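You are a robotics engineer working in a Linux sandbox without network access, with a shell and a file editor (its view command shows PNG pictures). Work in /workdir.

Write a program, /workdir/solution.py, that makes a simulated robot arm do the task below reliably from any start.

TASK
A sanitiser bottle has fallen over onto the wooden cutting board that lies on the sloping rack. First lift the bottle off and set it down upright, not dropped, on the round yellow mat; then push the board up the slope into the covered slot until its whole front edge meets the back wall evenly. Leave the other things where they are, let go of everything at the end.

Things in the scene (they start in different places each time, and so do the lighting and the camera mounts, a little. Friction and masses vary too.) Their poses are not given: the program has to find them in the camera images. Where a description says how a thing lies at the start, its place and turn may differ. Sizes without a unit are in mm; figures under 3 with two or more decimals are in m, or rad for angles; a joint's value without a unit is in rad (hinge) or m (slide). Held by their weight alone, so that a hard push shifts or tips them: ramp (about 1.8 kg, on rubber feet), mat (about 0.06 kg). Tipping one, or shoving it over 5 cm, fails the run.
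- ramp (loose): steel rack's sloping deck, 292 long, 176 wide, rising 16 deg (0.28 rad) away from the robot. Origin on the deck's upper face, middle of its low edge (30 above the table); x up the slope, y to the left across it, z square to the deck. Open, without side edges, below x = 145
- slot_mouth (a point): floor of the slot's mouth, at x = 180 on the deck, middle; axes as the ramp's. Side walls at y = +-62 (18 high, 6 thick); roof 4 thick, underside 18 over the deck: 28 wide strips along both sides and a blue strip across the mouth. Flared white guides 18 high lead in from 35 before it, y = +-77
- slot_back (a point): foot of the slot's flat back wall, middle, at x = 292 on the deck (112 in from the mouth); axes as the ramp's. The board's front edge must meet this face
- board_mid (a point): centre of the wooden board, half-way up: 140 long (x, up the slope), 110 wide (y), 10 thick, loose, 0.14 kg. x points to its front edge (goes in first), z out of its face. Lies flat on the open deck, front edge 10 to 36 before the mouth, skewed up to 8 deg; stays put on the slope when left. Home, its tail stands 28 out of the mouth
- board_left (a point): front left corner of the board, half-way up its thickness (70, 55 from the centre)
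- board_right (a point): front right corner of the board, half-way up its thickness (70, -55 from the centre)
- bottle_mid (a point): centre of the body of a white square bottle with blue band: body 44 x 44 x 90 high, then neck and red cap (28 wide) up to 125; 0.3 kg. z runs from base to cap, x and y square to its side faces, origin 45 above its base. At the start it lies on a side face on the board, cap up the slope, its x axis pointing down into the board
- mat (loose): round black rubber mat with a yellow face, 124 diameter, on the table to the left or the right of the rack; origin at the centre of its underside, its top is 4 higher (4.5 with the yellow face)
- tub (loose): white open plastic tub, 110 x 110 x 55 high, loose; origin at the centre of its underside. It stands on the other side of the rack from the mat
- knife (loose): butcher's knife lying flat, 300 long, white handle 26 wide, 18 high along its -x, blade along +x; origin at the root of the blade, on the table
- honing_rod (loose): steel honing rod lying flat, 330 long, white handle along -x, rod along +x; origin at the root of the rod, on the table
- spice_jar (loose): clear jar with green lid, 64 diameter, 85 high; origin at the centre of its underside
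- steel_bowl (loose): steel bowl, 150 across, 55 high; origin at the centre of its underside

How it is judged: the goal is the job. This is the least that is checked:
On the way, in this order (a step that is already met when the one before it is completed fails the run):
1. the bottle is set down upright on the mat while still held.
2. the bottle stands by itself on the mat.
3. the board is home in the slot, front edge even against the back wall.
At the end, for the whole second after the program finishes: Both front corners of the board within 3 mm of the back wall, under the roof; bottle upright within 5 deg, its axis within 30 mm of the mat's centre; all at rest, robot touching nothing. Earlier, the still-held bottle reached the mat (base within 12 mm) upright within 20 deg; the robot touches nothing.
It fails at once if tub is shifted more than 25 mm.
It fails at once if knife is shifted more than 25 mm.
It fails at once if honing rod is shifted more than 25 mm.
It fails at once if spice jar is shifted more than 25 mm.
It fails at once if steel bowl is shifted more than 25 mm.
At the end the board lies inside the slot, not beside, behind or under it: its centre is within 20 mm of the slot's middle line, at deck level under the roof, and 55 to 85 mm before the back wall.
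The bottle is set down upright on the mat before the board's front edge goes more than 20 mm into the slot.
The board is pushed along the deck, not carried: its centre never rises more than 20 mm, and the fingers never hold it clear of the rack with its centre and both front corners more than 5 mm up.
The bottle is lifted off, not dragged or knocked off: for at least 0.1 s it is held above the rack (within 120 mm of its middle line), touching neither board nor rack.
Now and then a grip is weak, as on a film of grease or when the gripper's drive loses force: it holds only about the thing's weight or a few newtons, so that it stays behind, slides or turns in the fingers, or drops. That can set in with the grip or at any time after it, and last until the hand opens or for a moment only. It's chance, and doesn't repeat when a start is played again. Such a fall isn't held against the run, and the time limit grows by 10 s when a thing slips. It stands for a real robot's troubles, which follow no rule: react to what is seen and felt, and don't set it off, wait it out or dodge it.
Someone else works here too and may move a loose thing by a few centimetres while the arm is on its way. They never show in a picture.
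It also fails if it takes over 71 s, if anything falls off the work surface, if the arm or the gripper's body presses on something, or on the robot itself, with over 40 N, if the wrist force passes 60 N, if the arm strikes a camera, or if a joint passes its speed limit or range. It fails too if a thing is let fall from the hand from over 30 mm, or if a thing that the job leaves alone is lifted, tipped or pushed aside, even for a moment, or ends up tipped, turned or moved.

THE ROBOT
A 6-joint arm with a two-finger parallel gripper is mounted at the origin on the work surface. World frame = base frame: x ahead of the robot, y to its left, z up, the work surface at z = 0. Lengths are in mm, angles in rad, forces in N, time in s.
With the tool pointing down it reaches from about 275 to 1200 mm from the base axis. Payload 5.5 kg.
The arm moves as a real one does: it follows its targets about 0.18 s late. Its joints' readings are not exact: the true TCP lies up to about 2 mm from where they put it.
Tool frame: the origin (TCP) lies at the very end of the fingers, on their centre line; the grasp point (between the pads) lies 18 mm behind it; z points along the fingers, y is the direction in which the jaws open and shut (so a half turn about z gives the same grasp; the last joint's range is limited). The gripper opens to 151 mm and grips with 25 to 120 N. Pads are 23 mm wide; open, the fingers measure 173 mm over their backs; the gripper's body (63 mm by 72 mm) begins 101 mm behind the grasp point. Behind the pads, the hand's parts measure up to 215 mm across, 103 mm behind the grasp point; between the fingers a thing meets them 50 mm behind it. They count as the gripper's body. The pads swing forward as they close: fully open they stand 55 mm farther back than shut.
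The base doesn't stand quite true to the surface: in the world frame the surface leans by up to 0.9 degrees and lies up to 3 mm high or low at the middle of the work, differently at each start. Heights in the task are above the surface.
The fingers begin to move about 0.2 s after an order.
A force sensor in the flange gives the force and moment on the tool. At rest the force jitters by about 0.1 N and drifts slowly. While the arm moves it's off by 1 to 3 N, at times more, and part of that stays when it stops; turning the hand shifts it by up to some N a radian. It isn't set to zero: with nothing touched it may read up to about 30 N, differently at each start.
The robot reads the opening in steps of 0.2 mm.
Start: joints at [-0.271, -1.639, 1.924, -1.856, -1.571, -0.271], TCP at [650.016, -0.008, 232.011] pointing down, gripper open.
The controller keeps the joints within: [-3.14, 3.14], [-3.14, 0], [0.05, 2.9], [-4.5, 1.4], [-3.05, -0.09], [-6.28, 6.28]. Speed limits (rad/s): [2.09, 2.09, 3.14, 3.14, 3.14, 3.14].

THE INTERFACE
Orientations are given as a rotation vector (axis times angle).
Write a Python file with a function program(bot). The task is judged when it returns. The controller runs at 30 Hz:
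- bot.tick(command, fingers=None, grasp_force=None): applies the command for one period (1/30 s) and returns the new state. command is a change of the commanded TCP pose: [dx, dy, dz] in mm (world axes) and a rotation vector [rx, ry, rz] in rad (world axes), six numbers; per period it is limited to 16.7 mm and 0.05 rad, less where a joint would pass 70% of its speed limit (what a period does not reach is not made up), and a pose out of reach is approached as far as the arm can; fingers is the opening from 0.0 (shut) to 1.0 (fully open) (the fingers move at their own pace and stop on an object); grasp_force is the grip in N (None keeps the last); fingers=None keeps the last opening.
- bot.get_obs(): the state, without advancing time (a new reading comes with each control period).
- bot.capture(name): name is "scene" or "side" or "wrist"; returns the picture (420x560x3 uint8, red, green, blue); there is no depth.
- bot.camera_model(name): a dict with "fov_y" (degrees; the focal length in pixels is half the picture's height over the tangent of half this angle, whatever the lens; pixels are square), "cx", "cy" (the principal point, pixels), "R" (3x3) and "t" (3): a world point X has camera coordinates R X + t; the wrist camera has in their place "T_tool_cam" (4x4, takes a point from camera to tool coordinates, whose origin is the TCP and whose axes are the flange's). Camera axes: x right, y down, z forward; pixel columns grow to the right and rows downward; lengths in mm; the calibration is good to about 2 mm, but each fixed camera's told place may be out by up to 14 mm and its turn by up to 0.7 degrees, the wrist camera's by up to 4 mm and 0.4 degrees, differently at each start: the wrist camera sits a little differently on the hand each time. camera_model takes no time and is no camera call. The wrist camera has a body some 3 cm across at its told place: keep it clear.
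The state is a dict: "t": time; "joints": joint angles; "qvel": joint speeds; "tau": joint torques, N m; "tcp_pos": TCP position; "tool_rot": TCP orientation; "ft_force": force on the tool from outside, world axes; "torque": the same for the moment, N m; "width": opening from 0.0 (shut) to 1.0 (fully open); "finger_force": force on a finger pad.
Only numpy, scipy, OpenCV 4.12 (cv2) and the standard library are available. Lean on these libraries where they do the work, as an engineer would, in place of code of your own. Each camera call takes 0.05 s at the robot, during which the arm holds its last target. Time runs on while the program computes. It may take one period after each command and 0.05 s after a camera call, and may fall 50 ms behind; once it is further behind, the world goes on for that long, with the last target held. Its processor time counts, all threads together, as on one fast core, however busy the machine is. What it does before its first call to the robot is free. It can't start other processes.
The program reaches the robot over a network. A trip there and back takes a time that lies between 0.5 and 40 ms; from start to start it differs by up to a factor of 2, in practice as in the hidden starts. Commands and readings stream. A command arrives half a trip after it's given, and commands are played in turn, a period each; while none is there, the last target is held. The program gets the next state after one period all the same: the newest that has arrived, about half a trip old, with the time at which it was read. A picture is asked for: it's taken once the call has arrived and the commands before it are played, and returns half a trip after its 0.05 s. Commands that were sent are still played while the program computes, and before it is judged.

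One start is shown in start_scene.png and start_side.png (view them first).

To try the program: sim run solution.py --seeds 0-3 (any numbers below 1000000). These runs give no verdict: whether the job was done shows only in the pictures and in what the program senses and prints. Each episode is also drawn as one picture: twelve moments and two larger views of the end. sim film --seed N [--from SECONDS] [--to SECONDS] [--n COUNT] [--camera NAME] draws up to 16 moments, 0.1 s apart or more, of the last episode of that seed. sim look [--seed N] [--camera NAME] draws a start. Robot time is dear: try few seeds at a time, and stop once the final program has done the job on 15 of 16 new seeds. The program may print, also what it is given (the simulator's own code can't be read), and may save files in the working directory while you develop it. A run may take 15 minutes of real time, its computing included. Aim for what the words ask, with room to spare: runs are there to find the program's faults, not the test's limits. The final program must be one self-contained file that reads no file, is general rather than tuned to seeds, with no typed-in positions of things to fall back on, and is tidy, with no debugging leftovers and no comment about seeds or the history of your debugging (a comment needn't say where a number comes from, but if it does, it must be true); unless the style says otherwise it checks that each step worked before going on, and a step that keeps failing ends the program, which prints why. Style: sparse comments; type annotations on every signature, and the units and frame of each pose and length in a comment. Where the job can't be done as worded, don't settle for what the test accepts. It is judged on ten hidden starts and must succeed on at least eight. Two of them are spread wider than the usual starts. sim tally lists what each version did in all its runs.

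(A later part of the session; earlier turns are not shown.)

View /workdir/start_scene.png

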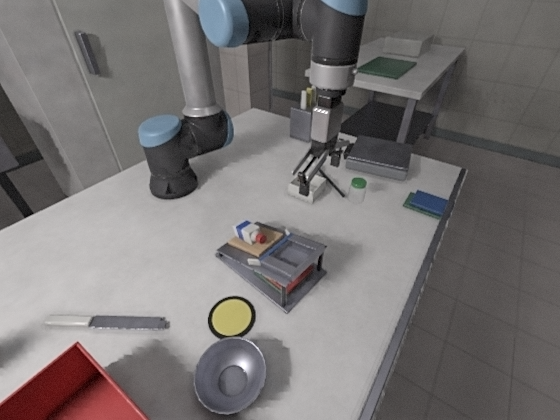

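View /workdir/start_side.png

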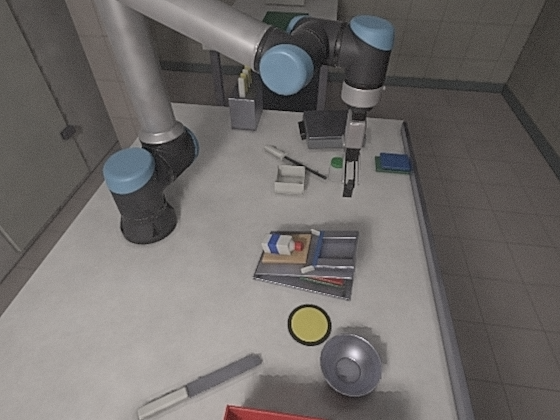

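```bash
cd /workdir; cat > solution.py <<'E'
"""Stand the fallen bottle on the mat, then push the cutting board home into the slot.

Lengths are in mm, angles in rad, forces in N, times in s. A Pose is a 4x4 matrix that takes
points from a thing's own frame to the world frame, unless a comment names another one. Frames:
  rack    on the table under the middle of the deck's low edge; x towards the slot, z up
  deck    middle of the deck's low edge; x up the slope, z square to the deck
  board   centre of the board; x to its front edge, z out of its face
  bottle  centre of the body; z to the cap, x and y square to the side faces
  mat     centre of its underside; z up
  tool    at the TCP; z along the fingers, y along the jaws' travel, camera on the +x side
"""
from __future__ import annotations

import itertools
from collections import deque
from dataclasses import dataclass
from typing import Any, Callable, Optional, Sequence

import cv2
import numpy as np
from scipy.spatial.transform import Rotation

Pose = np.ndarray
Array = np.ndarray
Path = Callable[[float], Pose]  # share of the way, 0 to 1 -> tool pose in the world


class StepFailed(Exception):
    """This try at a step did not work; another may."""


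class GiveUp(Exception):
    """A step keeps failing."""


# ---------------------------------------------------------------- geometry

def pose(shift: Sequence[float] = (0, 0, 0), turn: Sequence[float] = (0, 0, 0)) -> Pose:
    """Pose from a position (mm) and a rotation vector (rad), both in the parent frame."""
    out = np.eye(4)
    out[:3, :3] = cv2.Rodrigues(np.array(turn, float))[0]
    out[:3, 3] = shift
    return out


def apply(frame: Pose, points: Array) -> Array:
    """Points (mm) from the frame to its parent."""
    return np.asarray(points) @ frame[:3, :3].T + frame[:3, 3]


def rotvec(frame: Pose) -> Array:
    return Rotation.from_matrix(frame[:3, :3]).as_rotvec()


def unit(vectors: Array) -> Array:
    return vectors / (np.linalg.norm(vectors, axis=-1, keepdims=True) + 1e-9)


def heading(frame: Pose) -> float:
    """Turn of the frame's x axis about its parent's z, rad."""
    return float(np.arctan2(frame[1, 0], frame[0, 0]))


def lean(frame: Pose) -> float:
    """Angle between the frame's z axis and its parent's, rad."""
    return float(np.arccos(np.clip(frame[2, 2], -1, 1)))


def difference(a: Pose, b: Pose) -> tuple[float, float]:
    """Distance (mm) and angle (rad) between two poses in one frame."""
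    step = np.linalg.inv(a) @ b
    return float(np.linalg.norm(step[:3, 3])), float(np.linalg.norm(rotvec(step)))


def lattice(low: Sequence[float], high: Sequence[float], counts: Sequence[int] = (2, 2, 2)) -> Array:
    """Grid of points that fills a box, mm in the frame of its corners."""
    return np.array(list(itertools.product(*map(np.linspace, low, high, counts))))


def ring(radius: float, count: int, z: float) -> Array:
    """Points anticlockwise round the z axis, mm."""
    angles = np.arange(count) * 2 * np.pi / count
    return np.c_[radius * np.cos(angles), radius * np.sin(angles), np.full(count, z)]


def rectangle(x0: float, x1: float, half_width: float, z: float) -> Array:
    """Corners anticlockwise round the z axis, mm."""
    return np.array([[x0, -half_width, z], [x1, -half_width, z], [x1, half_width, z], [x0, half_width, z]], float)


@dataclass
class Patch:
    """Convex surface of one colour; corners in mm in the frame of the thing that bears it."""
    colour: str
    corners: Array
    faces: list[list[int]]

    def __post_init__(self) -> None:
        a, b, c = (self.corners[[face[k] for face in self.faces]] for k in range(3))
        self.anchors, self.normals = a, np.cross(b - a, c - b)

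    def outline(self, eye: Array) -> Array:
        """Corner index pairs of the outline as seen from eye (mm, the thing's frame)."""
        facing = (self.normals * (eye - self.anchors)).sum(1) > 0
        edges = {edge for face in itertools.compress(self.faces, facing) for edge in zip(face, face[1:] + face[:1])}
        return np.array([edge for edge in edges if edge[::-1] not in edges], int).reshape(-1, 2)


def flat(colour: str, corners: Array) -> Patch:
    return Patch(colour, corners, [list(range(len(corners)))])


def prism(colour: str, bottom: Array, height: float, ends: bool) -> Patch:
    """Prism over the bottom polygon; mm in the thing's frame."""
    n = len(bottom)
    faces = [[i, (i + 1) % n, n + (i + 1) % n, n + i] for i in range(n)]
    if ends:
        faces += [list(range(n, 2 * n)), list(range(n - 1, -1, -1))]
    return Patch(colour, np.r_[bottom, bottom + [0, 0, height]], faces)


# ---------------------------------------------------------------- shapes of the things

DECK = pose((0, 0, 30), (0, -0.28, 0))  # deck in the rack frame
MOUTH_X, BACK_X = 180.0, 292.0  # mm, deck frame
BOARD_HALF = np.array([70.0, 55.0, 5.0])  # mm, board frame
BOTTLE_WIDTH, BOTTLE_BASE, CAP_MIDDLE = 44.0, 45.0, 71.0  # mm; the last two from the bottle's origin
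MAT_TOP, YELLOW_RADIUS = 4.5, 50.7  # mm, mat frame

STRIP = [flat("blue", apply(DECK, rectangle(MOUTH_X, 192, 68, 22)))]  # mm, rack frame
BOARD = [flat("yellow", rectangle(-70, 70, 55, 5))]  # mm, board frame
MAT = [flat("yellow", ring(YELLOW_RADIUS, 32, MAT_TOP))]  # mm, mat frame
BOTTLE = [prism("red", ring(13.5, 12, 62), 18, True),  # mm, bottle frame
          prism("blue", rectangle(-21.7, 21.7, 21.7, -19.5), 29.5, False)]
BOTTLE_BOX = ((-22, -22, -45), (22, 22, 80))  # mm, bottle frame
BOTTLE_POINTS = np.r_[lattice((-22, -22, -45), (22, 22, 45), (3, 3, 4)), ring(14, 8, 80)]  # mm, bottle frame
RACK_BOXES = [((0, -88, -200), (300, 88, 10)), ((145, -84, 0), (300, 84, 22))]  # mm, deck frame, with the board
ROOF_BOXES = [((180, -68, 18), (192, 68, 22)), ((180, 40, 18), (300, 68, 22)),  # mm, deck frame
              ((180, -68, 18), (300, -40, 22)), ((284, -68, 10), (300, 68, 22))]

# ---------------------------------------------------------------- the robot

PERIOD = 1 / 30
FULL_OPENING, GRASP_DEPTH, PAD_HALF, LINK_LENGTH = 151.0, 18.0, 11.5, 80.0  # mm
DOWN = pose(turn=(np.pi, 0, 0))  # tool pointing down, camera on the parent's +x side
DH_D = (180.7, 0, 0, 174.15, 119.85, 116.55)  # mm, Denavit-Hartenberg lengths
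DH_A = (0, -612.7, -571.55, 0, 0, 0)  # mm
DH_ALPHA = (np.pi / 2, 0, 0, np.pi / 2, -np.pi / 2, 0)
TOOL_LENGTH = 282.4  # mm, flange to TCP
JOINT_LOW = np.array([-2.6, -2.6, 0.4, -4.2, -2.75])  # first five joints, with a margin
JOINT_HIGH = np.array([2.6, -0.3, 2.7, 1.1, -0.4])
JOINT_SPEED = 0.55 * np.array([2.09, 2.09, 3.14, 3.14, 3.14, 3.14])  # rad/s
WRIST_RADIUS = 280.0  # mm, least distance from the wrist's centre to the base axis

OPEN_GRASP, OPEN_RELEASE, OPEN_PUSH = 80.0, 68.0, 56.0  # mm between the pads
GRIP_FORCE = 40.0
BUMP_FORCE = 12.0
STANDOFF = 70.0  # mm back along the tool's z, before a grasp and after a release
CARRY_HEIGHT = 65.0  # mm from the table to the carried bottle
PUSH_HEIGHT = 3.5  # mm from the deck to the fingertips
MIN_SUPPORT = 0.45  # share of a fitted outline that must lie on edges in the picture


def setback(opening: float) -> float:
    """How far the fingertips stand behind the TCP at an opening, both mm."""
    return LINK_LENGTH - float(np.sqrt(LINK_LENGTH ** 2 - (opening / 2) ** 2))


def hand_parts(opening: float) -> list[Array]:
    """Convex clouds of points for the fingers, their links and the body; mm, tool frame."""
    y, z = opening / 2, -setback(opening)
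    finger = lattice((-PAD_HALF, y, z - 50), (PAD_HALF, y + 11, z), (3, 2, 4))
    knuckle = lattice((-20, y + 5, z - 70), (20, y + 32, z - 52))
    root = lattice((-20, 5, -150), (20, 34, -135))
    link = np.concatenate([knuckle + share * (root - knuckle) for share in np.linspace(0, 1, 4)])
    body = lattice((-32, -36, -160), (32, 36, -119), (3, 3, 2))
    return [finger, link, finger * [1, -1, 1], link * [1, -1, 1], body]


def hand_points(opening: float) -> Array:
    """Points over the whole hand, its camera and the wrist; mm, tool frame."""
    camera = lattice((60, -25, -245), (115, 25, -200), (3, 3, 2))
    wrist = lattice((-50, -50, -420), (50, 50, -200), (2, 2, 5))
    return np.concatenate(hand_parts(opening) + [camera, wrist])


def joints_for(tool: Pose) -> Optional[Array]:
    """Joint angles for a tool pose in the world, or None where the arm would be cramped."""
    def link(index: int, angle: float) -> Pose:
        return pose((0, 0, DH_D[index]), (0, 0, angle)) @ pose((DH_A[index], 0, 0), (DH_ALPHA[index], 0, 0))

    flange = tool @ pose((0, 0, -TOOL_LENGTH), (0, 0, np.pi / 2))  # world
    x, y, _ = apply(flange, (0, 0, -DH_D[5]))
    if np.hypot(x, y) < WRIST_RADIUS:
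        return None
    q1 = np.arctan2(y, x) - np.arcsin(DH_D[3] / np.hypot(x, y))
    rest = np.linalg.inv(link(0, q1 + np.pi)) @ flange  # flange in the shoulder's frame
    q5 = -np.arccos(np.clip(rest[2, 2], -1, 1))
    q6 = np.arctan2(rest[2, 1], -rest[2, 0])
    planar = rest @ np.linalg.inv(link(4, q5) @ link(5, q6))
    x, y = -planar[:2, 3]
    upper, fore = -DH_A[1], -DH_A[2]
    q3 = np.arccos(np.clip((x * x + y * y - upper ** 2 - fore ** 2) / (2 * upper * fore), -1, 1))
    q2 = np.arctan2(y, x) - np.arctan2(fore * np.sin(q3), upper + fore * np.cos(q3))
    q4 = (heading(planar) - q2 - q3 + 4.5) % (2 * np.pi) - 4.5
    joints = np.array([q1, q2, q3, q4, q5, q6])
    return joints if np.all((JOINT_LOW < joints[:5]) & (joints[:5] < JOINT_HIGH)) else None


def path_between(start: Pose, goal: Pose, arch: float = 0.0) -> Path:
    """Path between tool poses (world) that bows up by arch (mm) and never winds the wrist up."""
    swing = np.arctan2(goal[0, 1], -goal[1, 1]) - np.arctan2(start[0, 1], -start[1, 1])
    if abs(swing) > np.pi and difference(start, goal)[1] < 0.5:
        swing -= np.copysign(2 * np.pi, swing)
    tilt = rotvec(np.linalg.inv(start) @ pose(turn=(0, 0, -swing)) @ goal)

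    def at(share: float) -> Pose:
        out = pose(turn=(0, 0, share * swing)) @ start @ pose(turn=share * tilt)
        out[:3, 3] = start[:3, 3] + share * (goal[:3, 3] - start[:3, 3])
        out[2, 3] += arch * 4 * share * (1 - share)
        return out
    return at


class Arm:
    """Smooth, force-guarded motion."""

    def __init__(self, bot: Any) -> None:
        self.bot = bot
        self.state = bot.get_obs()
        self.target = self.tool  # commanded tool pose, world
        self.ordered_opening = FULL_OPENING  # mm
        self.forces: deque[Array] = deque([np.array(self.state["ft_force"])], maxlen=8)
        self.holding = False

    @property
    def tool(self) -> Pose:
        """Measured tool pose, world."""
        return pose(self.state["tcp_pos"], self.state["tool_rot"])

    @property
    def opening(self) -> float:
        """Measured gap between the pads, mm."""
        return self.state["width"] * FULL_OPENING

    def force(self, samples: int) -> Array:
        """Mean of the latest force readings, world axes."""
        return np.mean(list(self.forces)[-samples:], axis=0)

    def step(self, target: Pose) -> None:
        """Command a tool pose (world) for one period."""
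        command = np.r_[target[:3, 3] - self.target[:3, 3], rotvec(target @ np.linalg.inv(self.target))]
        self.state = self.bot.tick(command, self.ordered_opening / FULL_OPENING, GRIP_FORCE)
        self.target = target
        self.forces.append(np.array(self.state["ft_force"]))
        if self.holding and self.opening < BOTTLE_WIDTH - 6:
            self.holding = False
            raise StepFailed("the bottle slipped out of the fingers")

    def wait(self, seconds: float) -> None:
        for _ in range(round(seconds / PERIOD)):
            self.step(self.target)

    def settle(self) -> None:
        """Wait until the arm has caught up with its target, or has stopped short of it."""
        for count in range(30):
            self.step(self.target)
            if count >= 4 and np.abs(self.state["qvel"]).max() < 0.006:
                break
        if difference(self.tool, self.target)[0] > 2:
            self.target = self.tool

    def fingers(self, opening: float) -> None:
        """Order an opening (mm) and wait until the fingers stand still."""
        self.ordered_opening = opening
        self.wait(0.3)
        for _ in range(20):
            before = self.opening
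            self.wait(0.1)
            if abs(self.opening - before) < 0.5:
                break

    def follow(self, path: Path, speed: float, limit: float = BUMP_FORCE) -> bool:
        """Run along a path at up to speed (mm/s); False if the force changed by limit and stopped it."""
        poses = [path(share) for share in np.linspace(0, 1, 13)]
        joints = [joints_for(p) for p in poses]
        if any(q is None for q in joints):
            raise StepFailed("the way is out of the arm's reach")
        length, angle = 12 * np.max([difference(a, b) for a, b in zip(poses, poses[1:])], axis=0)
        joint_time = 12 * np.max(np.abs(np.diff(np.unwrap(joints, axis=0), axis=0)) / JOINT_SPEED)
        seconds = max(1.5 * max(length / speed, angle / 1.3, joint_time), np.sqrt(length / 200), 0.15)
        zero = self.force(6)
        for u in np.linspace(0, 1, int(np.ceil(seconds / PERIOD)) + 1)[1:]:
            self.step(path(u * u * (3 - 2 * u)))
            if np.linalg.norm(self.force(2) - zero) > limit:
                self.yield_back()
                return False
        self.settle()
        return True

    def move(self, goal: Pose, speed: float = 350.0, arch: float = 0.0) -> None:
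        """Go to a tool pose (world) at up to speed (mm/s), bowing up by arch (mm)."""
        if not self.follow(path_between(self.target, goal, arch), speed):
            raise StepFailed("the hand met something on its way")

    def probe(self, direction: Array, reach: float, speed: float, limit: float) -> Optional[Pose]:
        """Creep along a world direction for up to reach (mm); the tool pose (world) at contact."""
        zero = self.force(5)
        for _ in range(int(reach / (speed * PERIOD))):
            self.step(pose(direction * speed * PERIOD) @ self.target)
            if (zero - self.force(2)) @ direction > limit:
                contact = self.tool
                self.yield_back()
                return contact
        self.settle()
        return None

    def yield_back(self) -> None:
        """Take back the lead that the target has over the arm."""
        back = path_between(self.target, self.tool)
        steps = 1 + int(max(np.divide(difference(self.target, self.tool), (10, 0.03))))
        for count in range(steps):
            self.step(back((count + 1) / steps))
        self.settle()


# ---------------------------------------------------------------- vision

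class View:
    """One picture, as colour scores, with the camera's pose in the world."""

    def __init__(self, picture: Array, model: dict, tool: Pose, opening: float) -> None:
        red, green, blue = cv2.split(picture.astype(np.float32))
        self.score = {"red": np.minimum(red - green, red - 2 * green + blue),
                      "blue": blue - (red + green) / 2, "yellow": green - blue}
        self.focal = picture.shape[0] / 2 / np.tan(np.radians(model["fov_y"]) / 2)
        self.centre = np.array([model["cx"], model["cy"]])
        self.tool = tool
        self.clear = np.zeros(picture.shape[:2], np.float32)
        self.clear[3:-3, 3:-3] = 1
        if "T_tool_cam" in model:
            self.camera = tool @ np.asarray(model["T_tool_cam"])
            self.from_world = np.linalg.inv(self.camera)
            for part in hand_parts(opening):
                self.hide(apply(tool, part), 5)
        else:
            self.from_world = pose(model["t"])
            self.from_world[:3, :3] = model["R"]
            self.camera = np.linalg.inv(self.from_world)
        self.eye = self.camera[:3, 3]  # mm, world

    def project(self, points: Array) -> Array:
        """Pixels of world points (mm)."""
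        local = apply(self.from_world, points)
        return self.focal * local[..., :2] / np.maximum(local[..., 2:], 10) + self.centre

    def rays(self, pixels: Array) -> Array:
        """Unit directions through pixels, world axes."""
        flat_rays = (np.asarray(pixels) - self.centre) / self.focal
        return unit(np.concatenate([flat_rays, np.ones_like(flat_rays[..., :1])], -1)) @ self.camera[:3, :3].T

    def on_plane(self, pixels: Array, plane: Pose, z: float) -> Array:
        """Where pixels meet the level z (mm) of a frame given in the world; x, y in mm in that frame."""
        eye, rays = apply(np.linalg.inv(plane), self.eye), self.rays(pixels) @ plane[:3, :3]
        return eye[:2] + rays[..., :2] * (z - eye[2]) / np.minimum(rays[..., 2:], -1e-3)

    def hide(self, points: Array, margin: int) -> None:
        """Ignore the pixels behind the hull of world points (mm), and margin pixels round it."""
        hull = cv2.convexHull(self.project(points).round().astype(np.int32))
        cv2.fillConvexPoly(self.clear, hull, 0)
        cv2.polylines(self.clear, [hull], True, 0, 2 * margin)

    def contours(self, colour: str, level: float, least_area: float) -> list[Array]:
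        """Pixel outlines of the blobs whose colour score passes level."""
        mask = (cv2.blur(self.score[colour], (3, 3)) > level).astype(np.uint8)
        found = cv2.findContours(mask, cv2.RETR_EXTERNAL, cv2.CHAIN_APPROX_NONE)[0]
        return [c[:, 0].astype(np.float32) for c in found if cv2.contourArea(c) > least_area]


def sample(image: Array, pixels: Array) -> Array:
    return cv2.remap(image, pixels.astype(np.float32), None, cv2.INTER_LINEAR)


def edge_terms(view: View, patch: Patch, thing: Pose, reach: int) -> tuple[Array, Array, int]:
    """Look up to reach pixels across the outline of a patch on a thing (pose in the world).

    Returns the pixel offsets of the colour edges found, their derivatives by a shift (mm) and
    turn (rad) in the thing's frame, and the number of outline points that could be looked at.
    """
    edges = patch.corners[patch.outline(apply(np.linalg.inv(thing), view.eye))]
    spans = np.diff(view.project(apply(thing, edges)), axis=1)[:, 0]
    counts = np.clip(np.round(np.linalg.norm(spans, axis=1) / 4), 1, 30).astype(int)
    if not len(counts):
        return np.zeros(0), np.zeros((0, 6)), 0
    edge = np.repeat(np.arange(len(counts)), counts)
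    shares = np.concatenate([(np.arange(n) + 0.5) / n for n in counts])[:, None]
    points = edges[edge, 0] * (1 - shares) + edges[edge, 1] * shares  # mm, the thing's frame
    normals = unit(spans[edge, ::-1] * [-1, 1])
    offsets = np.arange(-reach - 1, reach + 1.1, 0.5)
    pixels = view.project(apply(thing, points))[:, None] + normals[:, None] * offsets[:, None]
    clear = sample(view.clear, pixels) > 0.99
    profile = sample(view.score[patch.colour], pixels)
    fall = (profile[:, :-4] - profile[:, 4:]) * (clear[:, :-4] & clear[:, 4:]) * (profile[:, :-4] > 12)
    offsets = offsets[2:-2]
    peak = (np.minimum(fall, 25) * (1 - 0.3 * np.abs(offsets) / reach) + 0.1 * fall).argmax(1)
    near = np.abs(offsets - offsets[peak, None]) <= 2
    strength = (fall * near).max(1)
    weights = np.maximum(fall - strength[:, None] / 2, 0) * near
    visible = clear[:, clear.shape[1] // 2]
    found = visible & (strength > 8)
    errors = (weights @ offsets)[found] / weights.sum(1)[found]

    to_camera = view.from_world @ thing
    local, normals = apply(to_camera, points[found]), normals[found]
    by_camera = np.c_[normals, -(normals * local[:, :2]).sum(1) / local[:, 2]] * view.focal / local[:, 2:]
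    by_shift = by_camera @ to_camera[:3, :3]
    return errors, np.c_[by_shift, np.cross(points[found], by_shift)], int(visible.sum())


def fit(patches: list[Patch], guess: Pose, spread: Sequence[float], views: list[View]) -> tuple[Pose, float]:
    """Pose (world) that lays the outlines on the pictures' edges, and the least support among them.

    spread is how far the guess may be out: shift (mm) and turn (rad) in the thing's frame.
    """
    stiffness = np.diag(1 / np.maximum(spread, 1e-4) ** 2)
    thing, moved = guess, np.zeros(6)
    for reach in (12, 12, 8, 5, 3, 3):
        terms = [[edge_terms(view, patch, thing, reach) for view in views] for patch in patches]
        errors, rows = (np.concatenate([term[k] for per_patch in terms for term in per_patch]) for k in (0, 1))
        change = np.zeros(6)
        for _ in range(3):
            weighted = rows.T * 0.3 / (1 + ((errors - rows @ change) / (reach / 3)) ** 2)
            change = np.linalg.solve(weighted @ rows + stiffness, weighted @ errors - stiffness @ moved)
        moved += change
        thing = thing @ pose(change[:3], change[3:])
    support = min(sum(np.sum(np.abs(term[0]) < 1.5) for term in per_patch) / max(sum(term[2] for term in per_patch), 16)
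                  for per_patch in terms)
    return thing, float(support)


def best_fit(patches: list[Patch], guesses: Sequence[Pose], spread: Sequence[float],
             views: list[View]) -> Optional[Pose]:
    """The best supported fit (world) from several guesses (world), if any is good enough."""
    best, best_support = None, MIN_SUPPORT
    for guess in guesses:
        thing, support = fit(patches, guess, spread, views)
        if support > best_support:
            best, best_support = thing, support
        if support > 0.85:
            break
    return best


def find_rack(views: list[View], last: Optional[Pose]) -> Optional[Pose]:
    """Rack pose (world) from its blue strip; last is the pose known so far."""
    middle = STRIP[0].corners.mean(0)  # mm, rack frame
    table = 0.0 if last is None else last[2, 3]  # mm, world z
    guesses = []
    for view, level in itertools.product(views, (30, 16)):
        for contour in view.contours("blue", level, 200):
            points = view.on_plane(contour, np.eye(4), table + middle[2]).astype(np.float32)
            centre, sides, angle = cv2.minAreaRect(points)
            if 110 < max(sides) < 160 and min(sides) < 35:
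                yaw = np.radians(angle) + (np.pi / 2 if sides[0] > sides[1] else 0)
                yaw = (yaw + np.pi / 2) % np.pi - np.pi / 2
                guesses.append(pose((*centre, table), (0, 0, yaw)) @ pose((-middle[0], 0, 0)))
    return best_fit(STRIP, guesses + ([] if last is None else [last]), (20, 20, 2, 0, 0, 0.1), views)


def find_mat(view: View, table: float) -> Optional[Pose]:
    """Mat pose (world) from the rim of its yellow face, on a table at world z = table (mm)."""
    arcs = []
    for contour in view.contours("yellow", 30, 40):
        points = view.on_plane(contour[::1 + len(contour) // 150], np.eye(4), table + MAT_TOP)
        other = np.concatenate([np.roll(points, len(points) // part, axis=0) for part in (3, 5, 8)])
        chords = other - np.tile(points, (3, 1))
        rise = np.sqrt(np.maximum(YELLOW_RADIUS ** 2 - (chords ** 2).sum(1, keepdims=True) / 4, 0))
        centres = other - chords / 2 + rise * unit(chords[:, ::-1] * [-1, 1])
        radii = np.linalg.norm(points - centres[:, None], axis=2)
        on_rim = (np.abs(radii - YELLOW_RADIUS) < 4) * np.linalg.norm(points - np.roll(points, 1, axis=0), axis=1)
        best = on_rim.sum(1).argmax()
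        if on_rim[best].sum() > 100 and np.mean(radii[best] > YELLOW_RADIUS + 10) < 0.2:
            arcs.append((on_rim[best].sum(), pose((*centres[best], table))))
    guesses = [guess for _, guess in sorted(arcs, key=lambda arc: -arc[0])]
    return best_fit(MAT, guesses[:2], (10, 10, 0, 0, 0, 0), [view])


def find_board(view: View, deck: Pose) -> Optional[Pose]:
    """Board pose (world) on the deck (pose in the world), from the wood that the roof leaves in sight."""
    for low, high in ROOF_BOXES:
        view.hide(apply(deck, lattice(low, high)), 3)
    outlines = [view.on_plane(c, deck, 2 * BOARD_HALF[2]) for c in view.contours("yellow", 18, 600)]
    on_deck = [p for p in outlines if np.all(np.abs(p.mean(0) - [120, 0]) < [190, 80])]
    if not on_deck:
        return None
    points = min(on_deck, key=lambda p: np.percentile(p[:, 0], 5)).astype(np.float32)
    skew = (np.radians(cv2.minAreaRect(points)[2]) + np.pi / 4) % (np.pi / 2) - np.pi / 4
    turned = pose(turn=(0, 0, skew))
    low, high = np.percentile(points @ turned[:2, :2], (3, 97), axis=0)
    guess = deck @ turned @ pose((low[0] + BOARD_HALF[0], (low[1] + high[1]) / 2, BOARD_HALF[2]))
    return best_fit(BOARD, [guess], (10, 10, 0, 0, 0, 0.1), [view])


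def likeness(centres: Array, axes: Array, views: list[View]) -> Array:
    """How well the cap's and band's colours suit bottles at centres (mm, world) with unit axes."""
    stations = np.array([-14, -5, 4, -32, 22, 34])[:, None]  # mm along the bottle's z: on the band, off it
    total = np.zeros(len(centres))
    for view in views:
        to_eye = view.eye - centres
        facing = unit(to_eye - axes * (to_eye * axes).sum(1, keepdims=True))
        skin = (centres + facing * BOTTLE_WIDTH / 2)[:, None] + stations * axes[:, None]
        blue = np.clip(sample(view.score["blue"], view.project(skin)) / 30, 0, 1)
        cap = (centres + CAP_MIDDLE * axes)[:, None] + np.r_[np.eye(3), -np.eye(3)] * 8
        red = np.clip(sample(view.score["red"], view.project(cap)) / 30, 0, 1)
        total += blue[:, :3].mean(1) - blue[:, 3:].mean(1) + red.mean(1)
    return total


def find_caps(views: list[View]) -> list[Array]:
    """Places (mm, world) where two views agree on a red blob of the cap's size."""
    sightings = [[(view, view.rays(c.mean(0)), cv2.contourArea(c)) for c in view.contours("red", 25, 80)]
                 for view in views]
    caps = []
    for first, second in itertools.combinations(sightings, 2):
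        for (a, ray_a, area_a), (b, ray_b, area_b) in itertools.product(first, second):
            depths = np.linalg.lstsq(np.c_[ray_a, -ray_b], b.eye - a.eye, rcond=None)[0]
            ends = np.array([a.eye + depths[0] * ray_a, b.eye + depths[1] * ray_b])
            areas = np.array([area_a, area_b]) * (depths / a.focal) ** 2  # mm^2
            if np.ptp(ends, axis=0).max() < 12 and -5 < ends[0, 2] < 260 and 150 < areas.min() <= areas.max() < 1400:
                caps.append(ends.mean(0))
    return caps


def find_bottle(views: list[View]) -> Optional[Pose]:
    """Pose (world) of the bottle, however it lies or stands, from two or more views."""
    axes = np.concatenate([ring(np.cos(rise), max(1, int(60 * np.cos(rise))), np.sin(rise))
                           for rise in np.radians(np.arange(-42, 91, 6))])
    ranked = []
    for cap in find_caps(views):
        scores = likeness(cap - CAP_MIDDLE * axes, axes, views)
        axis = unit(axes[np.argsort(-scores)[:5]].mean(0))
        upright = pose(turn=(0, 0, np.arctan2(axis[1], axis[0]))) @ pose(turn=(0, np.arccos(axis[2]), 0))
        ranked.append((scores.max(), pose(cap - CAP_MIDDLE * axis) @ upright))
    guesses = [guess @ pose(turn=(0, 0, roll)) for _, guess in sorted(ranked, key=lambda r: -r[0])[:2]
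               for roll in (0, 0.52, -0.52)]
    return best_fit(BOTTLE, guesses, (15, 15, 15, 0.2, 0.2, 0.15), views)


def find_held_bottle(view: View, grip: Pose) -> Optional[Pose]:
    """Bottle in the tool frame; grip is where it was last, and it may have slid or turned since."""
    spread = (4, 4, 4, 0.01, 0.1, 0.01)
    bottle, support = fit(BOTTLE, view.tool @ grip, spread, [view])
    if support < 0.7:
        shifts = lattice((-40, 0, -40), (40, 0, 40), (17, 1, 17))  # mm, bottle frame
        turns = np.arange(-1.6, 1.6, 0.1)
        was = view.tool @ grip
        centres = np.repeat(apply(was, shifts), len(turns), axis=0)
        axes = np.tile(np.c_[np.sin(turns), 0 * turns, np.cos(turns)] @ was[:3, :3].T, (len(shifts), 1))
        ranks = np.argsort(-likeness(centres, axes, [view]))[:24:4]
        guesses = [was @ pose(shifts[k // len(turns)], (0, turns[k % len(turns)], 0)) for k in ranks]
        bottle = best_fit(BOTTLE, [bottle] + guesses, (15, 4, 15, 0.01, 0.2, 0.01), [view])
    return None if bottle is None else np.linalg.inv(view.tool) @ bottle


# ---------------------------------------------------------------- the job

class Job:
    """The steps of the job, and what is known of the scene."""

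    def __init__(self, bot: Any) -> None:
        self.bot = bot
        self.arm = Arm(bot)
        self.rack: Optional[Pose] = None  # world
        self.mat: Optional[Pose] = None  # world
        self.bottle: Optional[Pose] = None  # world; where it was last seen or let go
        self.grip = np.eye(4)  # held bottle in the tool frame
        self.mat_offsets: dict[str, Array] = {}  # mm, world: error of each fixed camera at the mat

    @property
    def deck(self) -> Pose:
        """Deck pose, world."""
        return self.rack @ DECK

    @property
    def table(self) -> float:
        """World z of the table, mm."""
        return float(self.rack[2, 3])

    def look(self, camera: str = "wrist") -> View:
        picture = self.bot.capture(camera)
        self.arm.state = self.bot.get_obs()
        return View(picture, self.bot.camera_model(camera), self.arm.tool, self.arm.opening)

    def look_at(self, point: Array, aside: float = 0.0, height: float = 370.0) -> View:
        """Picture of a world point (mm) from height above it and aside to the left (mm)."""
        camera = np.asarray(self.bot.camera_model("wrist")["T_tool_cam"])[:3, 3]  # mm, tool frame
        eye = point + [0.16 * height, aside, height]  # mm, world; puts the point above the fingers in the picture
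        self.travel(pose(eye) @ DOWN @ pose(-camera))
        return self.look()

    def clearance(self, points: Array, with_bottle: bool = False) -> float:
        """Least distance (mm) from world points (mm) to the table, the rack and, if asked, the bottle."""
        boxes = [(self.deck, box) for box in RACK_BOXES]
        if with_bottle and self.bottle is not None:
            boxes.append((self.bottle, BOTTLE_BOX))
        least = points[:, 2].min() - self.table
        for frame, (low, high) in boxes:
            local = apply(np.linalg.inv(frame), points)
            outside = np.maximum(low - local, local - high)
            least = min(least, (np.linalg.norm(np.maximum(outside, 0), axis=1) + np.minimum(outside.max(1), 0)).min())
        return float(least)

    def arch_for(self, start: Pose, goal: Pose) -> Optional[float]:
        """Lowest arch (mm) that takes hand and load clear from start to goal (tool poses, world)."""
        holding = self.arm.holding
        points = hand_points(self.arm.opening)  # mm, tool frame
        if holding:
            points = np.r_[points, apply(self.grip, BOTTLE_POINTS)]
        needed = min([20.0] + [self.clearance(apply(end, points), not holding) - 3 for end in (start, goal)])
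        for arch in (0, 15, 30, 60, 100, 160):
            poses = list(map(path_between(start, goal, arch), np.linspace(0, 1, 13)))
            if self.clearance(np.concatenate([apply(p, points) for p in poses]), not holding) >= needed:
                return arch if all(joints_for(p) is not None for p in poses) else None
        return None

    def travel(self, goal: Pose, speed: float = 350.0) -> None:
        """Go round the known things to a tool pose (world) at up to speed (mm/s)."""
        arch = self.arch_for(self.arm.target, goal)
        if arch is None:
            raise StepFailed("there is no clear way for the hand")
        self.arm.move(goal, speed, arch)

    def update_rack(self, views: list[View]) -> bool:
        rack = find_rack(views, self.rack)
        if rack is not None:
            self.rack = rack
        return rack is not None

    def locate_rack(self) -> None:
        if not self.update_rack([self.look()]):
            self.arm.move(pose((-40, 0, 70)) @ self.arm.target)
            raise StepFailed("the rack's blue strip is not in sight")

    def fixed_mat_sightings(self) -> dict[str, Array]:
        """Mat position (mm, world) according to each fixed camera that sees it."""
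        found = {name: find_mat(self.look(name), self.table) for name in ("side", "scene")}
        return {name: mat[:3, 3] for name, mat in found.items() if mat is not None}

    def locate_mat(self) -> None:
        """Find the mat with the wrist camera, and learn the fixed cameras' errors there."""
        beside_rack = [apply(self.rack, (100, side * 250, 0)) for side in (1, -1)]  # mm, world
        for place in list(self.fixed_mat_sightings().values()) + beside_rack:
            self.mat = find_mat(self.look_at(place, height=440), self.table)
            if self.mat is not None:
                offsets = {name: self.mat[:3, 3] - seen for name, seen in self.fixed_mat_sightings().items()}
                self.mat_offsets = {name: offset for name, offset in offsets.items() if np.linalg.norm(offset) < 70}
                return
        raise StepFailed("the mat is not in sight")

    def follow_mat(self) -> None:
        """Update the mat's pose while the held bottle hides it from the wrist camera."""
        seen = [place + self.mat_offsets[name] for name, place in self.fixed_mat_sightings().items()
                if name in self.mat_offsets]
        if seen and np.linalg.norm(seen[0] - self.mat[:3, 3]) < 120:
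            self.mat = pose(seen[0])

    def locate_bottle(self) -> None:
        places = [apply(self.deck, (90, 0, 30)), self.mat[:3, 3] + [0, 0, 50]]  # mm, world
        if self.bottle is not None:
            places.insert(0, np.r_[self.bottle[:2, 3], self.table + 70])
        for place in places:
            side = np.copysign(70, self.arm.target[1, 3] - place[1])  # mm, world y
            views = [self.look_at(place, aside) for aside in (side, -side)]
            self.update_rack(views)
            bottle = find_bottle(views)
            if bottle is not None:
                self.bottle = bottle
                return
        raise StepFailed("the bottle is not in sight")

    def placement(self, grip: Pose, start: Pose) -> Optional[Pose]:
        """Pose (world) for the bottle on the mat that suits a grip (bottle in the tool frame).

        Headings near the rack's come first; start is the tool pose (world) that the carry begins at.
        """
        tool = np.linalg.inv(grip)  # bottle frame
        facing = np.arctan2(tool[0, 1], -tool[1, 1])
        for turn in sorted(np.arange(-1.5, 1.6, 0.25), key=abs):
            spot = self.mat @ pose((0, 0, MAT_TOP + BOTTLE_BASE), (0, 0, heading(self.rack) + turn - facing))
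            ends = [spot @ tool, spot @ tool @ pose((0, 0, -STANDOFF - 30))]
            hover = pose((0, 0, CARRY_HEIGHT)) @ spot @ tool
            if (all(joints_for(pose((-20, 0, 0)) @ end) is not None for end in ends + [hover])
                    and self.clearance(apply(ends[0], hand_points(OPEN_RELEASE))) > 12
                    and self.arch_for(start, hover) is not None):
                return spot
        return None

    def plan_grasp(self) -> Pose:
        """Tool pose in the bottle frame. The fingers slant towards the base, so that the hand
        comes from above both now and when the bottle stands."""
        options = []
        for face, slant, along, out in itertools.product(range(4), np.radians([25, 35, 45, 55]), (8, -3, 22), (5, 12)):
            tool = (pose(turn=(0, 0, face * np.pi / 2)) @ pose((-out, 0, along), (0, slant - np.pi / 2, 0))
                    @ DOWN @ pose((0, 0, GRASP_DEPTH)))
            world = self.bottle @ tool
            tilt = np.pi - lean(world)
            swing = abs(np.arctan2(world[0, 1], -world[1, 1]))
            if tilt < 1.05:
                cost = 1.5 * tilt ** 2 + (np.pi / 2 - slant) ** 2 + 0.1 * swing + (abs(along - 8) + out) / 40
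                options.append((cost, tool))
        hand = np.r_[hand_points(OPEN_GRASP), hand_points(BOTTLE_WIDTH)]  # mm, tool frame
        for _, tool in sorted(options, key=lambda option: option[0]):
            stages = [self.bottle @ tool @ pose((0, 0, -back)) for back in (0, STANDOFF / 2, STANDOFF)]
            if (self.clearance(np.concatenate([apply(stage, hand) for stage in stages])) > 4
                    and all(joints_for(stage) is not None for stage in stages)
                    and self.arch_for(self.arm.target, stages[-1]) is not None):
                return tool
        raise StepFailed("the fingers cannot get round the bottle where it lies")

    def confirm_bottle(self) -> None:
        bottle = best_fit(BOTTLE, [self.bottle], (2, 2, 2, 0.03, 0.03, 0.03), [self.look()])
        if bottle is None:
            raise StepFailed("the bottle is no longer where it was seen")
        self.bottle = bottle

    def grasp_bottle(self) -> None:
        arm = self.arm
        arm.ordered_opening = OPEN_GRASP
        self.locate_bottle()
        grasp = self.plan_grasp()  # bottle frame
        for back, speed in ((STANDOFF, 350), (25, 120)):
            self.travel(self.bottle @ grasp @ pose((0, 0, -back)), speed)
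            self.confirm_bottle()
        arm.move(self.bottle @ grasp, 50)
        self.grip = np.linalg.inv(grasp)
        arm.fingers(0)
        if abs(arm.opening - BOTTLE_WIDTH) > 5:
            raise StepFailed(f"the fingers closed to {arm.opening:.0f} mm, not on the bottle's sides")
        arm.holding = True
        # With its x along the approach, the bottle can only turn in the fingers about its own y.
        quarter = np.round(np.arctan2(grasp[1, 2], grasp[0, 2]) / (np.pi / 2))
        self.grip = self.grip @ pose(turn=(0, 0, quarter * np.pi / 2))
        self.check_grip()

    def check_grip(self) -> bool:
        """Measure how the bottle sits in the hand; False if it has slid or turned."""
        grip = find_held_bottle(self.look(), self.grip)
        if grip is None:
            raise StepFailed("the bottle is not to be seen in the fingers")
        slid, turned = difference(grip, self.grip)
        self.grip = grip
        return slid < 6 and turned < 0.12

    def lift_bottle(self) -> None:
        arm = self.arm
        arm.move(pose((0, 0, 22)) @ arm.target, 120)
        if not self.check_grip():
            raise StepFailed("the bottle slid in the fingers on lifting")
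        lowest = apply(arm.tool @ self.grip, BOTTLE_POINTS)[:, 2].min() - self.table  # mm above the table
        if lowest < CARRY_HEIGHT - 10:
            arm.move(pose((0, 0, CARRY_HEIGHT - lowest)) @ arm.target, 200)

    def set_bottle_down(self) -> None:
        arm = self.arm
        self.follow_mat()
        spot = self.placement(self.grip, arm.target)  # bottle, world
        if spot is None:
            raise StepFailed("the hand cannot stand the bottle on the mat with this grip")
        self.travel(pose((0, 0, CARRY_HEIGHT)) @ spot @ np.linalg.inv(self.grip), 250)
        for _ in range(4):
            self.check_grip()
            self.follow_mat()
            spot[:2, 3] = self.mat[:2, 3]
            goal = pose((0, 0, 9)) @ spot @ np.linalg.inv(self.grip)  # tool, world
            distance, angle = difference(arm.target, goal)
            if distance < 6 and angle < 0.06:
                break
            if self.clearance(apply(goal, hand_points(OPEN_RELEASE))) < 18:
                raise StepFailed("the bottle has turned too far in the fingers")
            over = pose((*(goal[:2, 3] - arm.target[:2, 3]), 0)) @ arm.target  # tool, world
            if difference(arm.target, over)[0] > 15:
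                arm.move(over, 200)
            arm.move(goal, 100)
        felt = arm.probe(np.array([0, 0, -1.0]), 22, 10, 3.0) is not None
        self.check_grip()
        bottle = arm.tool @ self.grip  # world
        if lean(bottle) > 0.2 or not (felt or bottle[2, 3] < spot[2, 3] + 5):
            raise StepFailed("the bottle did not come to stand on the mat")
        self.release()

    def release(self) -> None:
        """Open the hand and back away from the bottle."""
        arm = self.arm
        self.bottle = arm.tool @ self.grip
        arm.holding = False
        arm.fingers(OPEN_RELEASE)
        arm.move(arm.target @ pose((0, 0, -STANDOFF - 30)), 200)

    def withdraw(self) -> None:
        """After a failed try: lower a held bottle until it rests, let go and get clear."""
        arm = self.arm
        try:
            if arm.holding:
                gap = self.clearance(apply(arm.tool @ self.grip, BOTTLE_POINTS))  # mm
                room = self.clearance(apply(arm.tool, hand_points(BOTTLE_WIDTH)))  # mm
                arm.probe(np.array([0, 0, -1.0]), min(gap + 10, room - 3), 20, 3.0)
        except StepFailed as trouble:
            print(trouble)
        if arm.ordered_opening == 0:
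            self.release()
        else:
            arm.move(arm.target @ pose((0, 0, -STANDOFF)), 150)

    def check_bottle(self) -> None:
        """Raise unless the bottle is seen standing near the middle of the mat."""
        view = self.look_at(self.mat[:3, 3] + [0, 0, 50], np.copysign(90, self.rack[1, 3] - self.mat[1, 3]))
        bottle = best_fit(BOTTLE, [self.bottle], (4, 4, 1, 0.03, 0.03, 0.1), [view])
        if bottle is None:
            self.locate_bottle()
            bottle, view = self.bottle, self.look()
        view.hide(apply(bottle, BOTTLE_POINTS), 3)
        mat = find_mat(view, self.table)
        if mat is None:
            mat = best_fit(MAT, [self.mat], (10, 10, 0, 0, 0, 0), [view])
        if mat is None:
            raise StepFailed("the mat is not in sight")
        self.bottle, self.mat = bottle, mat
        off = np.linalg.norm(bottle[:2, 3] - mat[:2, 3])  # mm
        print(f"bottle: {off:.0f} mm from the mat's centre, leaning {np.degrees(lean(bottle)):.0f} deg")
        if off > 20 or lean(bottle) > 0.15:
            raise StepFailed("the bottle does not stand on the middle of the mat")

    def move_bottle(self) -> None:
        try:
            self.grasp_bottle()
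            self.lift_bottle()
            self.set_bottle_down()
        except StepFailed:
            self.withdraw()
            raise
        self.check_bottle()

    def measure_board(self, view: View) -> Pose:
        """Board in the deck frame."""
        board = find_board(view, self.deck) if self.update_rack([view]) else None
        if board is None:
            raise StepFailed("the board is not to be seen on the deck")
        return np.linalg.inv(self.deck) @ board

    def pusher(self, tail: Pose, behind: float, height: float) -> Pose:
        """Tool pose (world) with the fingers behind a board's tail and at a height over the deck (mm).

        tail is the middle of the board's rear edge on the deck, in the deck frame.
        """
        return self.deck @ tail @ pose((-PAD_HALF - behind, 0, height - setback(OPEN_PUSH))) @ DOWN

    def push_board(self) -> None:
        arm = self.arm
        to_tail = pose((-BOARD_HALF[0], 0, -BOARD_HALF[2]))  # board frame
        thickness = 2 * BOARD_HALF[2]  # mm
        arm.ordered_opening = OPEN_PUSH
        tail = self.measure_board(self.look_at(apply(self.deck, (120, 0, 10)), height=340)) @ to_tail  # deck frame

        # A touch on the board's face, half-way along the stroke, gives the deck's true height.
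        inset = np.clip(70 - tail[0, 3], 0, 70) + 2 * PAD_HALF - 8  # mm, board frame
        self.travel(self.pusher(tail, -inset, thickness + 20))
        tail = self.measure_board(self.look()) @ to_tail
        expected = self.pusher(tail, -inset, thickness)  # tool, world
        arm.move(self.pusher(tail, -inset, thickness + 8), 100)
        normal = self.deck[:3, 2]  # world
        contact = arm.probe(-normal, 18, 7, 2.5)
        if contact is None:
            raise StepFailed("the board's face was not felt")
        error = (contact[:3, 3] - expected[:3, 3]) @ normal  # mm, deck z
        height = PUSH_HEIGHT + error  # mm, deck z

        arm.move(self.pusher(tail, -inset, height + 18), 150)
        arm.move(self.pusher(tail, 10, height + 18), 250)
        if difference(self.measure_board(self.look()) @ to_tail, tail)[0] > 6:
            raise StepFailed("the board has moved")
        arm.move(self.pusher(tail, 10, height), 50)

        # The two fingers square and centre the board on its way to the mouth.
        x0, y0, skew = tail[0, 3], tail[1, 3], heading(tail)  # mm, mm, rad; deck frame
        home = BACK_X - 2 * BOARD_HALF[0]  # mm, deck x of the tail
        steering = max(MOUTH_X - 2 * BOARD_HALF[0] + 15 - x0, 40)  # mm, deck x
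        end = max(home - 9, x0 - 10)  # mm, deck x

        def stroke(share: float) -> Pose:
            x = x0 - 10 + share * (end - x0 + 10)
            left = 1 - np.clip((x - x0) / steering, 0, 1)
            return self.pusher(pose((x, y0 * left, 0), (0, 0, skew * left)), 0, height)

        if arm.follow(stroke, 55, 8.0):
            arm.move(self.pusher(pose((end, y0 if x0 > home - 30 else 0, 0)), 0, height), 30)
            arm.probe(self.deck[:3, 0], home - end + 9, 6, 5.0)

    def check_board(self) -> None:
        """Raise unless both front corners are seen to be at the back wall."""
        board = self.measure_board(self.look_at(apply(self.deck, (190, 0, 10)), height=330))  # deck frame
        gaps = BACK_X - apply(board, BOARD_HALF * [[1, 1, 0], [1, -1, 0]])[:, 0]  # mm, deck x
        print(f"board: front corners {gaps[0]:.1f} and {gaps[1]:.1f} mm from the back wall")
        if gaps.max() > 2:
            raise StepFailed("the board is not home")

    def slot_board(self) -> None:
        try:
            self.push_board()
        finally:
            self.arm.move(self.arm.target @ pose((-5, 0, 0)), 60)
            self.arm.move(self.arm.target @ pose((0, 0, -40)), 200)
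        self.check_board()

    def recheck_bottle(self) -> None:
        try:
            self.check_bottle()
        except StepFailed as trouble:
            print(trouble)
            self.move_bottle()

    def attempt(self, name: str, step: Callable[[], None], tries: int) -> None:
        for count in range(1, tries + 1):
            try:
                step()
                print(f"{name}: done at {self.arm.state['t']:.1f} s")
                return
            except StepFailed as trouble:
                print(f"{name}, try {count}, at {self.arm.state['t']:.1f} s: {trouble}")
        raise GiveUp(f"'{name}' failed {tries} times")


def program(bot: Any) -> None:
    job = Job(bot)
    try:
        job.attempt("find the rack", job.locate_rack, 3)
        job.attempt("find the mat", job.locate_mat, 2)
        job.attempt("stand the bottle on the mat", job.move_bottle, 5)
        job.attempt("push the board home", job.slot_board, 4)
        job.attempt("check the bottle again", job.recheck_bottle, 2)
    except GiveUp as reason:
        print(f"stopped: {reason}")
E
cat > dev/off.py <<'E'
import sys,pickle,time; sys.path.insert(0,'/workdir')
import numpy as np, solution as S
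np.set_printoptions(precision=2,suppress=True,linewidth=150)
of=S.fit
def fit(p,g,s,v):
    r=of(p,g,s,v); sup.append(round(r[1],2)); return r
S.fit=fit; sup=[]
def show(n,T):
    print('  ',n,None if T is None else (T[:3,3],round(np.degrees(S.heading(T)),1),T[:3,2]),sup); sup.clear()
for f in ('cal_0','cal_1'):
    d=pickle.load(open(f'dev/{f}.pkl','rb'))
    V=[S.View(r['wrist'],d['cams']['wrist'],S.pose(r['obs']['tcp_pos'],r['obs']['tool_rot']),r['obs']['width']*151) for r in d['rec']]
    for r,v in zip(d['rec'],V):
        q=S.joints_for(v.tool); print(None if q is None else q-r['obs']['joints'])
        t=time.time(); R=S.find_rack([v],None); show('rack',R); show('mat',S.find_mat(v,0))
        for n in('side','scene'):
            if n in r: show(n,S.find_mat(S.View(r[n],d['cams'][n],v.tool,0),0))
    for a,b in((4,5),(1,2),(0,10),(6,7)):
        t=time.time();show('bottle',S.find_bottle([V[a],V[b]])); print(time.time()-t)
E
python3 dev/off.py
```

```text
[-0. -0.  0. -0.  0. -0.]
   rack None []
   mat None []
   side None []
   scene None []
[-0. -0.  0.  0.  0. -0.]
   rack (array([450.23, -10.57,  -0.23]), np.float64(10.0), array([0., 0., 1.])) [1.0]
   mat None []
[-0. -0.  0.  0.  0. -0.]
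   rack (array([449.45, -10.51,  -0.79]), np.float64(10.0), array([0., 0., 1.])) [1.0]
   mat None []
[-0. -0.  0.  0.  0. -0.]
   rack (array([449.15, -10.57,  -0.96]), np.float64(9.9), array([0., 0., 1.])) [1.0]
   mat None []
   side None []
   scene None []
[-0. -0.  0.  0.  0. -0.]
   rack (array([448.37,  -9.12,  -0.65]), np.float64(10.0), array([ 0., -0.,  1.])) [1.0]
   mat None []
[ 0. -0.  0.  0. -0.  0.]
   rack (array([450.15, -11.42,  -0.12]), np.float64(9.9), array([0., 0., 1.])) [1.0]
   mat None []
[ 0. -0.  0.  0.  0.  0.]
   rack (array([449.32, -14.3 ,  -0.76]), np.float64(10.0), array([0., 0., 1.])) [1.0]
   mat None []
[-0. -0.  0.  0.  0. -0.]
   rack (array([452.27,  -8.96,  -0.81]), np.float64(10.0), array([ 0., -0.,  1.])) [1.0]
   mat None []
[-0. -0.  0. -0. -0. -0.]
   rack None []
   mat None []
   side None []
   scene None []
None
   rack (array([448.08, -11.76,  -0.21]), np.float64(9.9), array([ 0., -0.,  1.])) [1.0]
   mat None []
   side None []
   scene None []
[-0. -0.  0.  0.  0. -0.]
   rack (array([449.82, -10.23,  -0.33]), np.float64(10.0), array([0., 0., 1.])) [1.0]
   mat None []
   side None []
   scene None []
   bottle (array([500.33,  -5.22,  78.22]), np.float64(59.2), array([0.96, 0.11, 0.25])) [0.59, 0.6, 0.56]
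0.0660865306854248
   bottle (array([500.66,  -9.3 ,  76.92]), np.float64(11.4), array([0.95, 0.16, 0.25])) [0.99]
0.02566695213317871
   bottle (array([501.39,  -8.75,  75.05]), np.float64(11.3), array([0.95, 0.16, 0.29])) [0.95]
0.025035619735717773
   bottle (array([499.37, -11.41,  62.97]), np.float64(-1.2), array([0.96, 0.17, 0.21])) [0.54, 0.45, 0.49]
0.0671377182006836
[-0. -0.  0. -0.  0. -0.]
   rack (array([434.75,  -7.51,   0.21]), np.float64(7.2), array([0., 0., 1.])) [1.0]
   mat None []
   side None []
   scene None []
[-0. -0.  0.  0.  0. -0.]
   rack (array([434.91,  -8.18,   0.25]), np.float64(7.2), array([-0., -0.,  1.])) [1.0]
   mat None []
[-0. -0.  0.  0.  0. -0.]
   rack (array([434.36,  -7.87,  -0.04]), np.float64(7.1), array([0., 0., 1.])) [1.0]
   mat None []
[-0. -0.  0.  0.  0. -0.]
   rack (array([434.37,  -8.13,  -0.07]), np.float64(7.1), array([ 0., -0.,  1.])) [1.0]
   mat None []
   side None []
   scene None []
[-0. -0.  0.  0.  0. -0.]
   rack (array([433.27,  -7.55,  -0.39]), np.float64(7.2), array([ 0., -0.,  1.])) [1.0]
   mat None []
[ 0. -0.  0.  0. -0.  0.]
   rack (array([435.39,  -7.9 ,   0.66]), np.float64(7.1), array([-0., -0.,  1.])) [1.0]
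   mat None []
[ 0. -0.  0.  0.  0.  0.]
   rack (array([435.61,  -8.88,   0.19]), np.float64(7.1), array([-0., -0.,  1.])) [1.0]
   mat None []
[-0. -0.  0.  0.  0. -0.]
   rack (array([434.12,  -6.92,  -0.11]), np.float64(7.2), array([ 0., -0.,  1.])) [1.0]
   mat None []
[-0. -0.  0. -0. -0. -0.]
   rack (array([435.3 ,  -8.13,   0.17]), np.float64(7.1), array([-0., -0.,  1.])) [1.0]
   mat None []
   side None []
   scene None []
None
   rack (array([433.97,  -8.93,   0.09]), np.float64(7.0), array([-0., -0.,  1.])) [1.0]
   mat None []
   side None []
   scene None []
[-0. -0.  0.  0.  0. -0.]
   rack (array([434.64,  -7.38,  -0.01]), np.float64(7.2), array([0., 0., 1.])) [1.0]
   mat None []
   side None []
   scene None []
   bottle (array([493.52,  15.67,  77.11]), np.float64(15.2), array([0.92, 0.23, 0.31])) [0.69, 0.44, 0.68]
0.07137393951416016
   bottle (array([491.65,  17.02,  77.61]), np.float64(42.9), array([0.94, 0.2 , 0.27])) [0.8, 0.96]
0.04672360420227051
   bottle (array([492.37,  16.99,  76.42]), np.float64(36.4), array([0.93, 0.21, 0.28])) [0.83, 0.86]
0.055403709411621094
   bottle (array([491.99,  14.84,  74.09]), np.float64(7.6), array([0.94, 0.24, 0.26])) [0.9]
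0.0414271354675293
```

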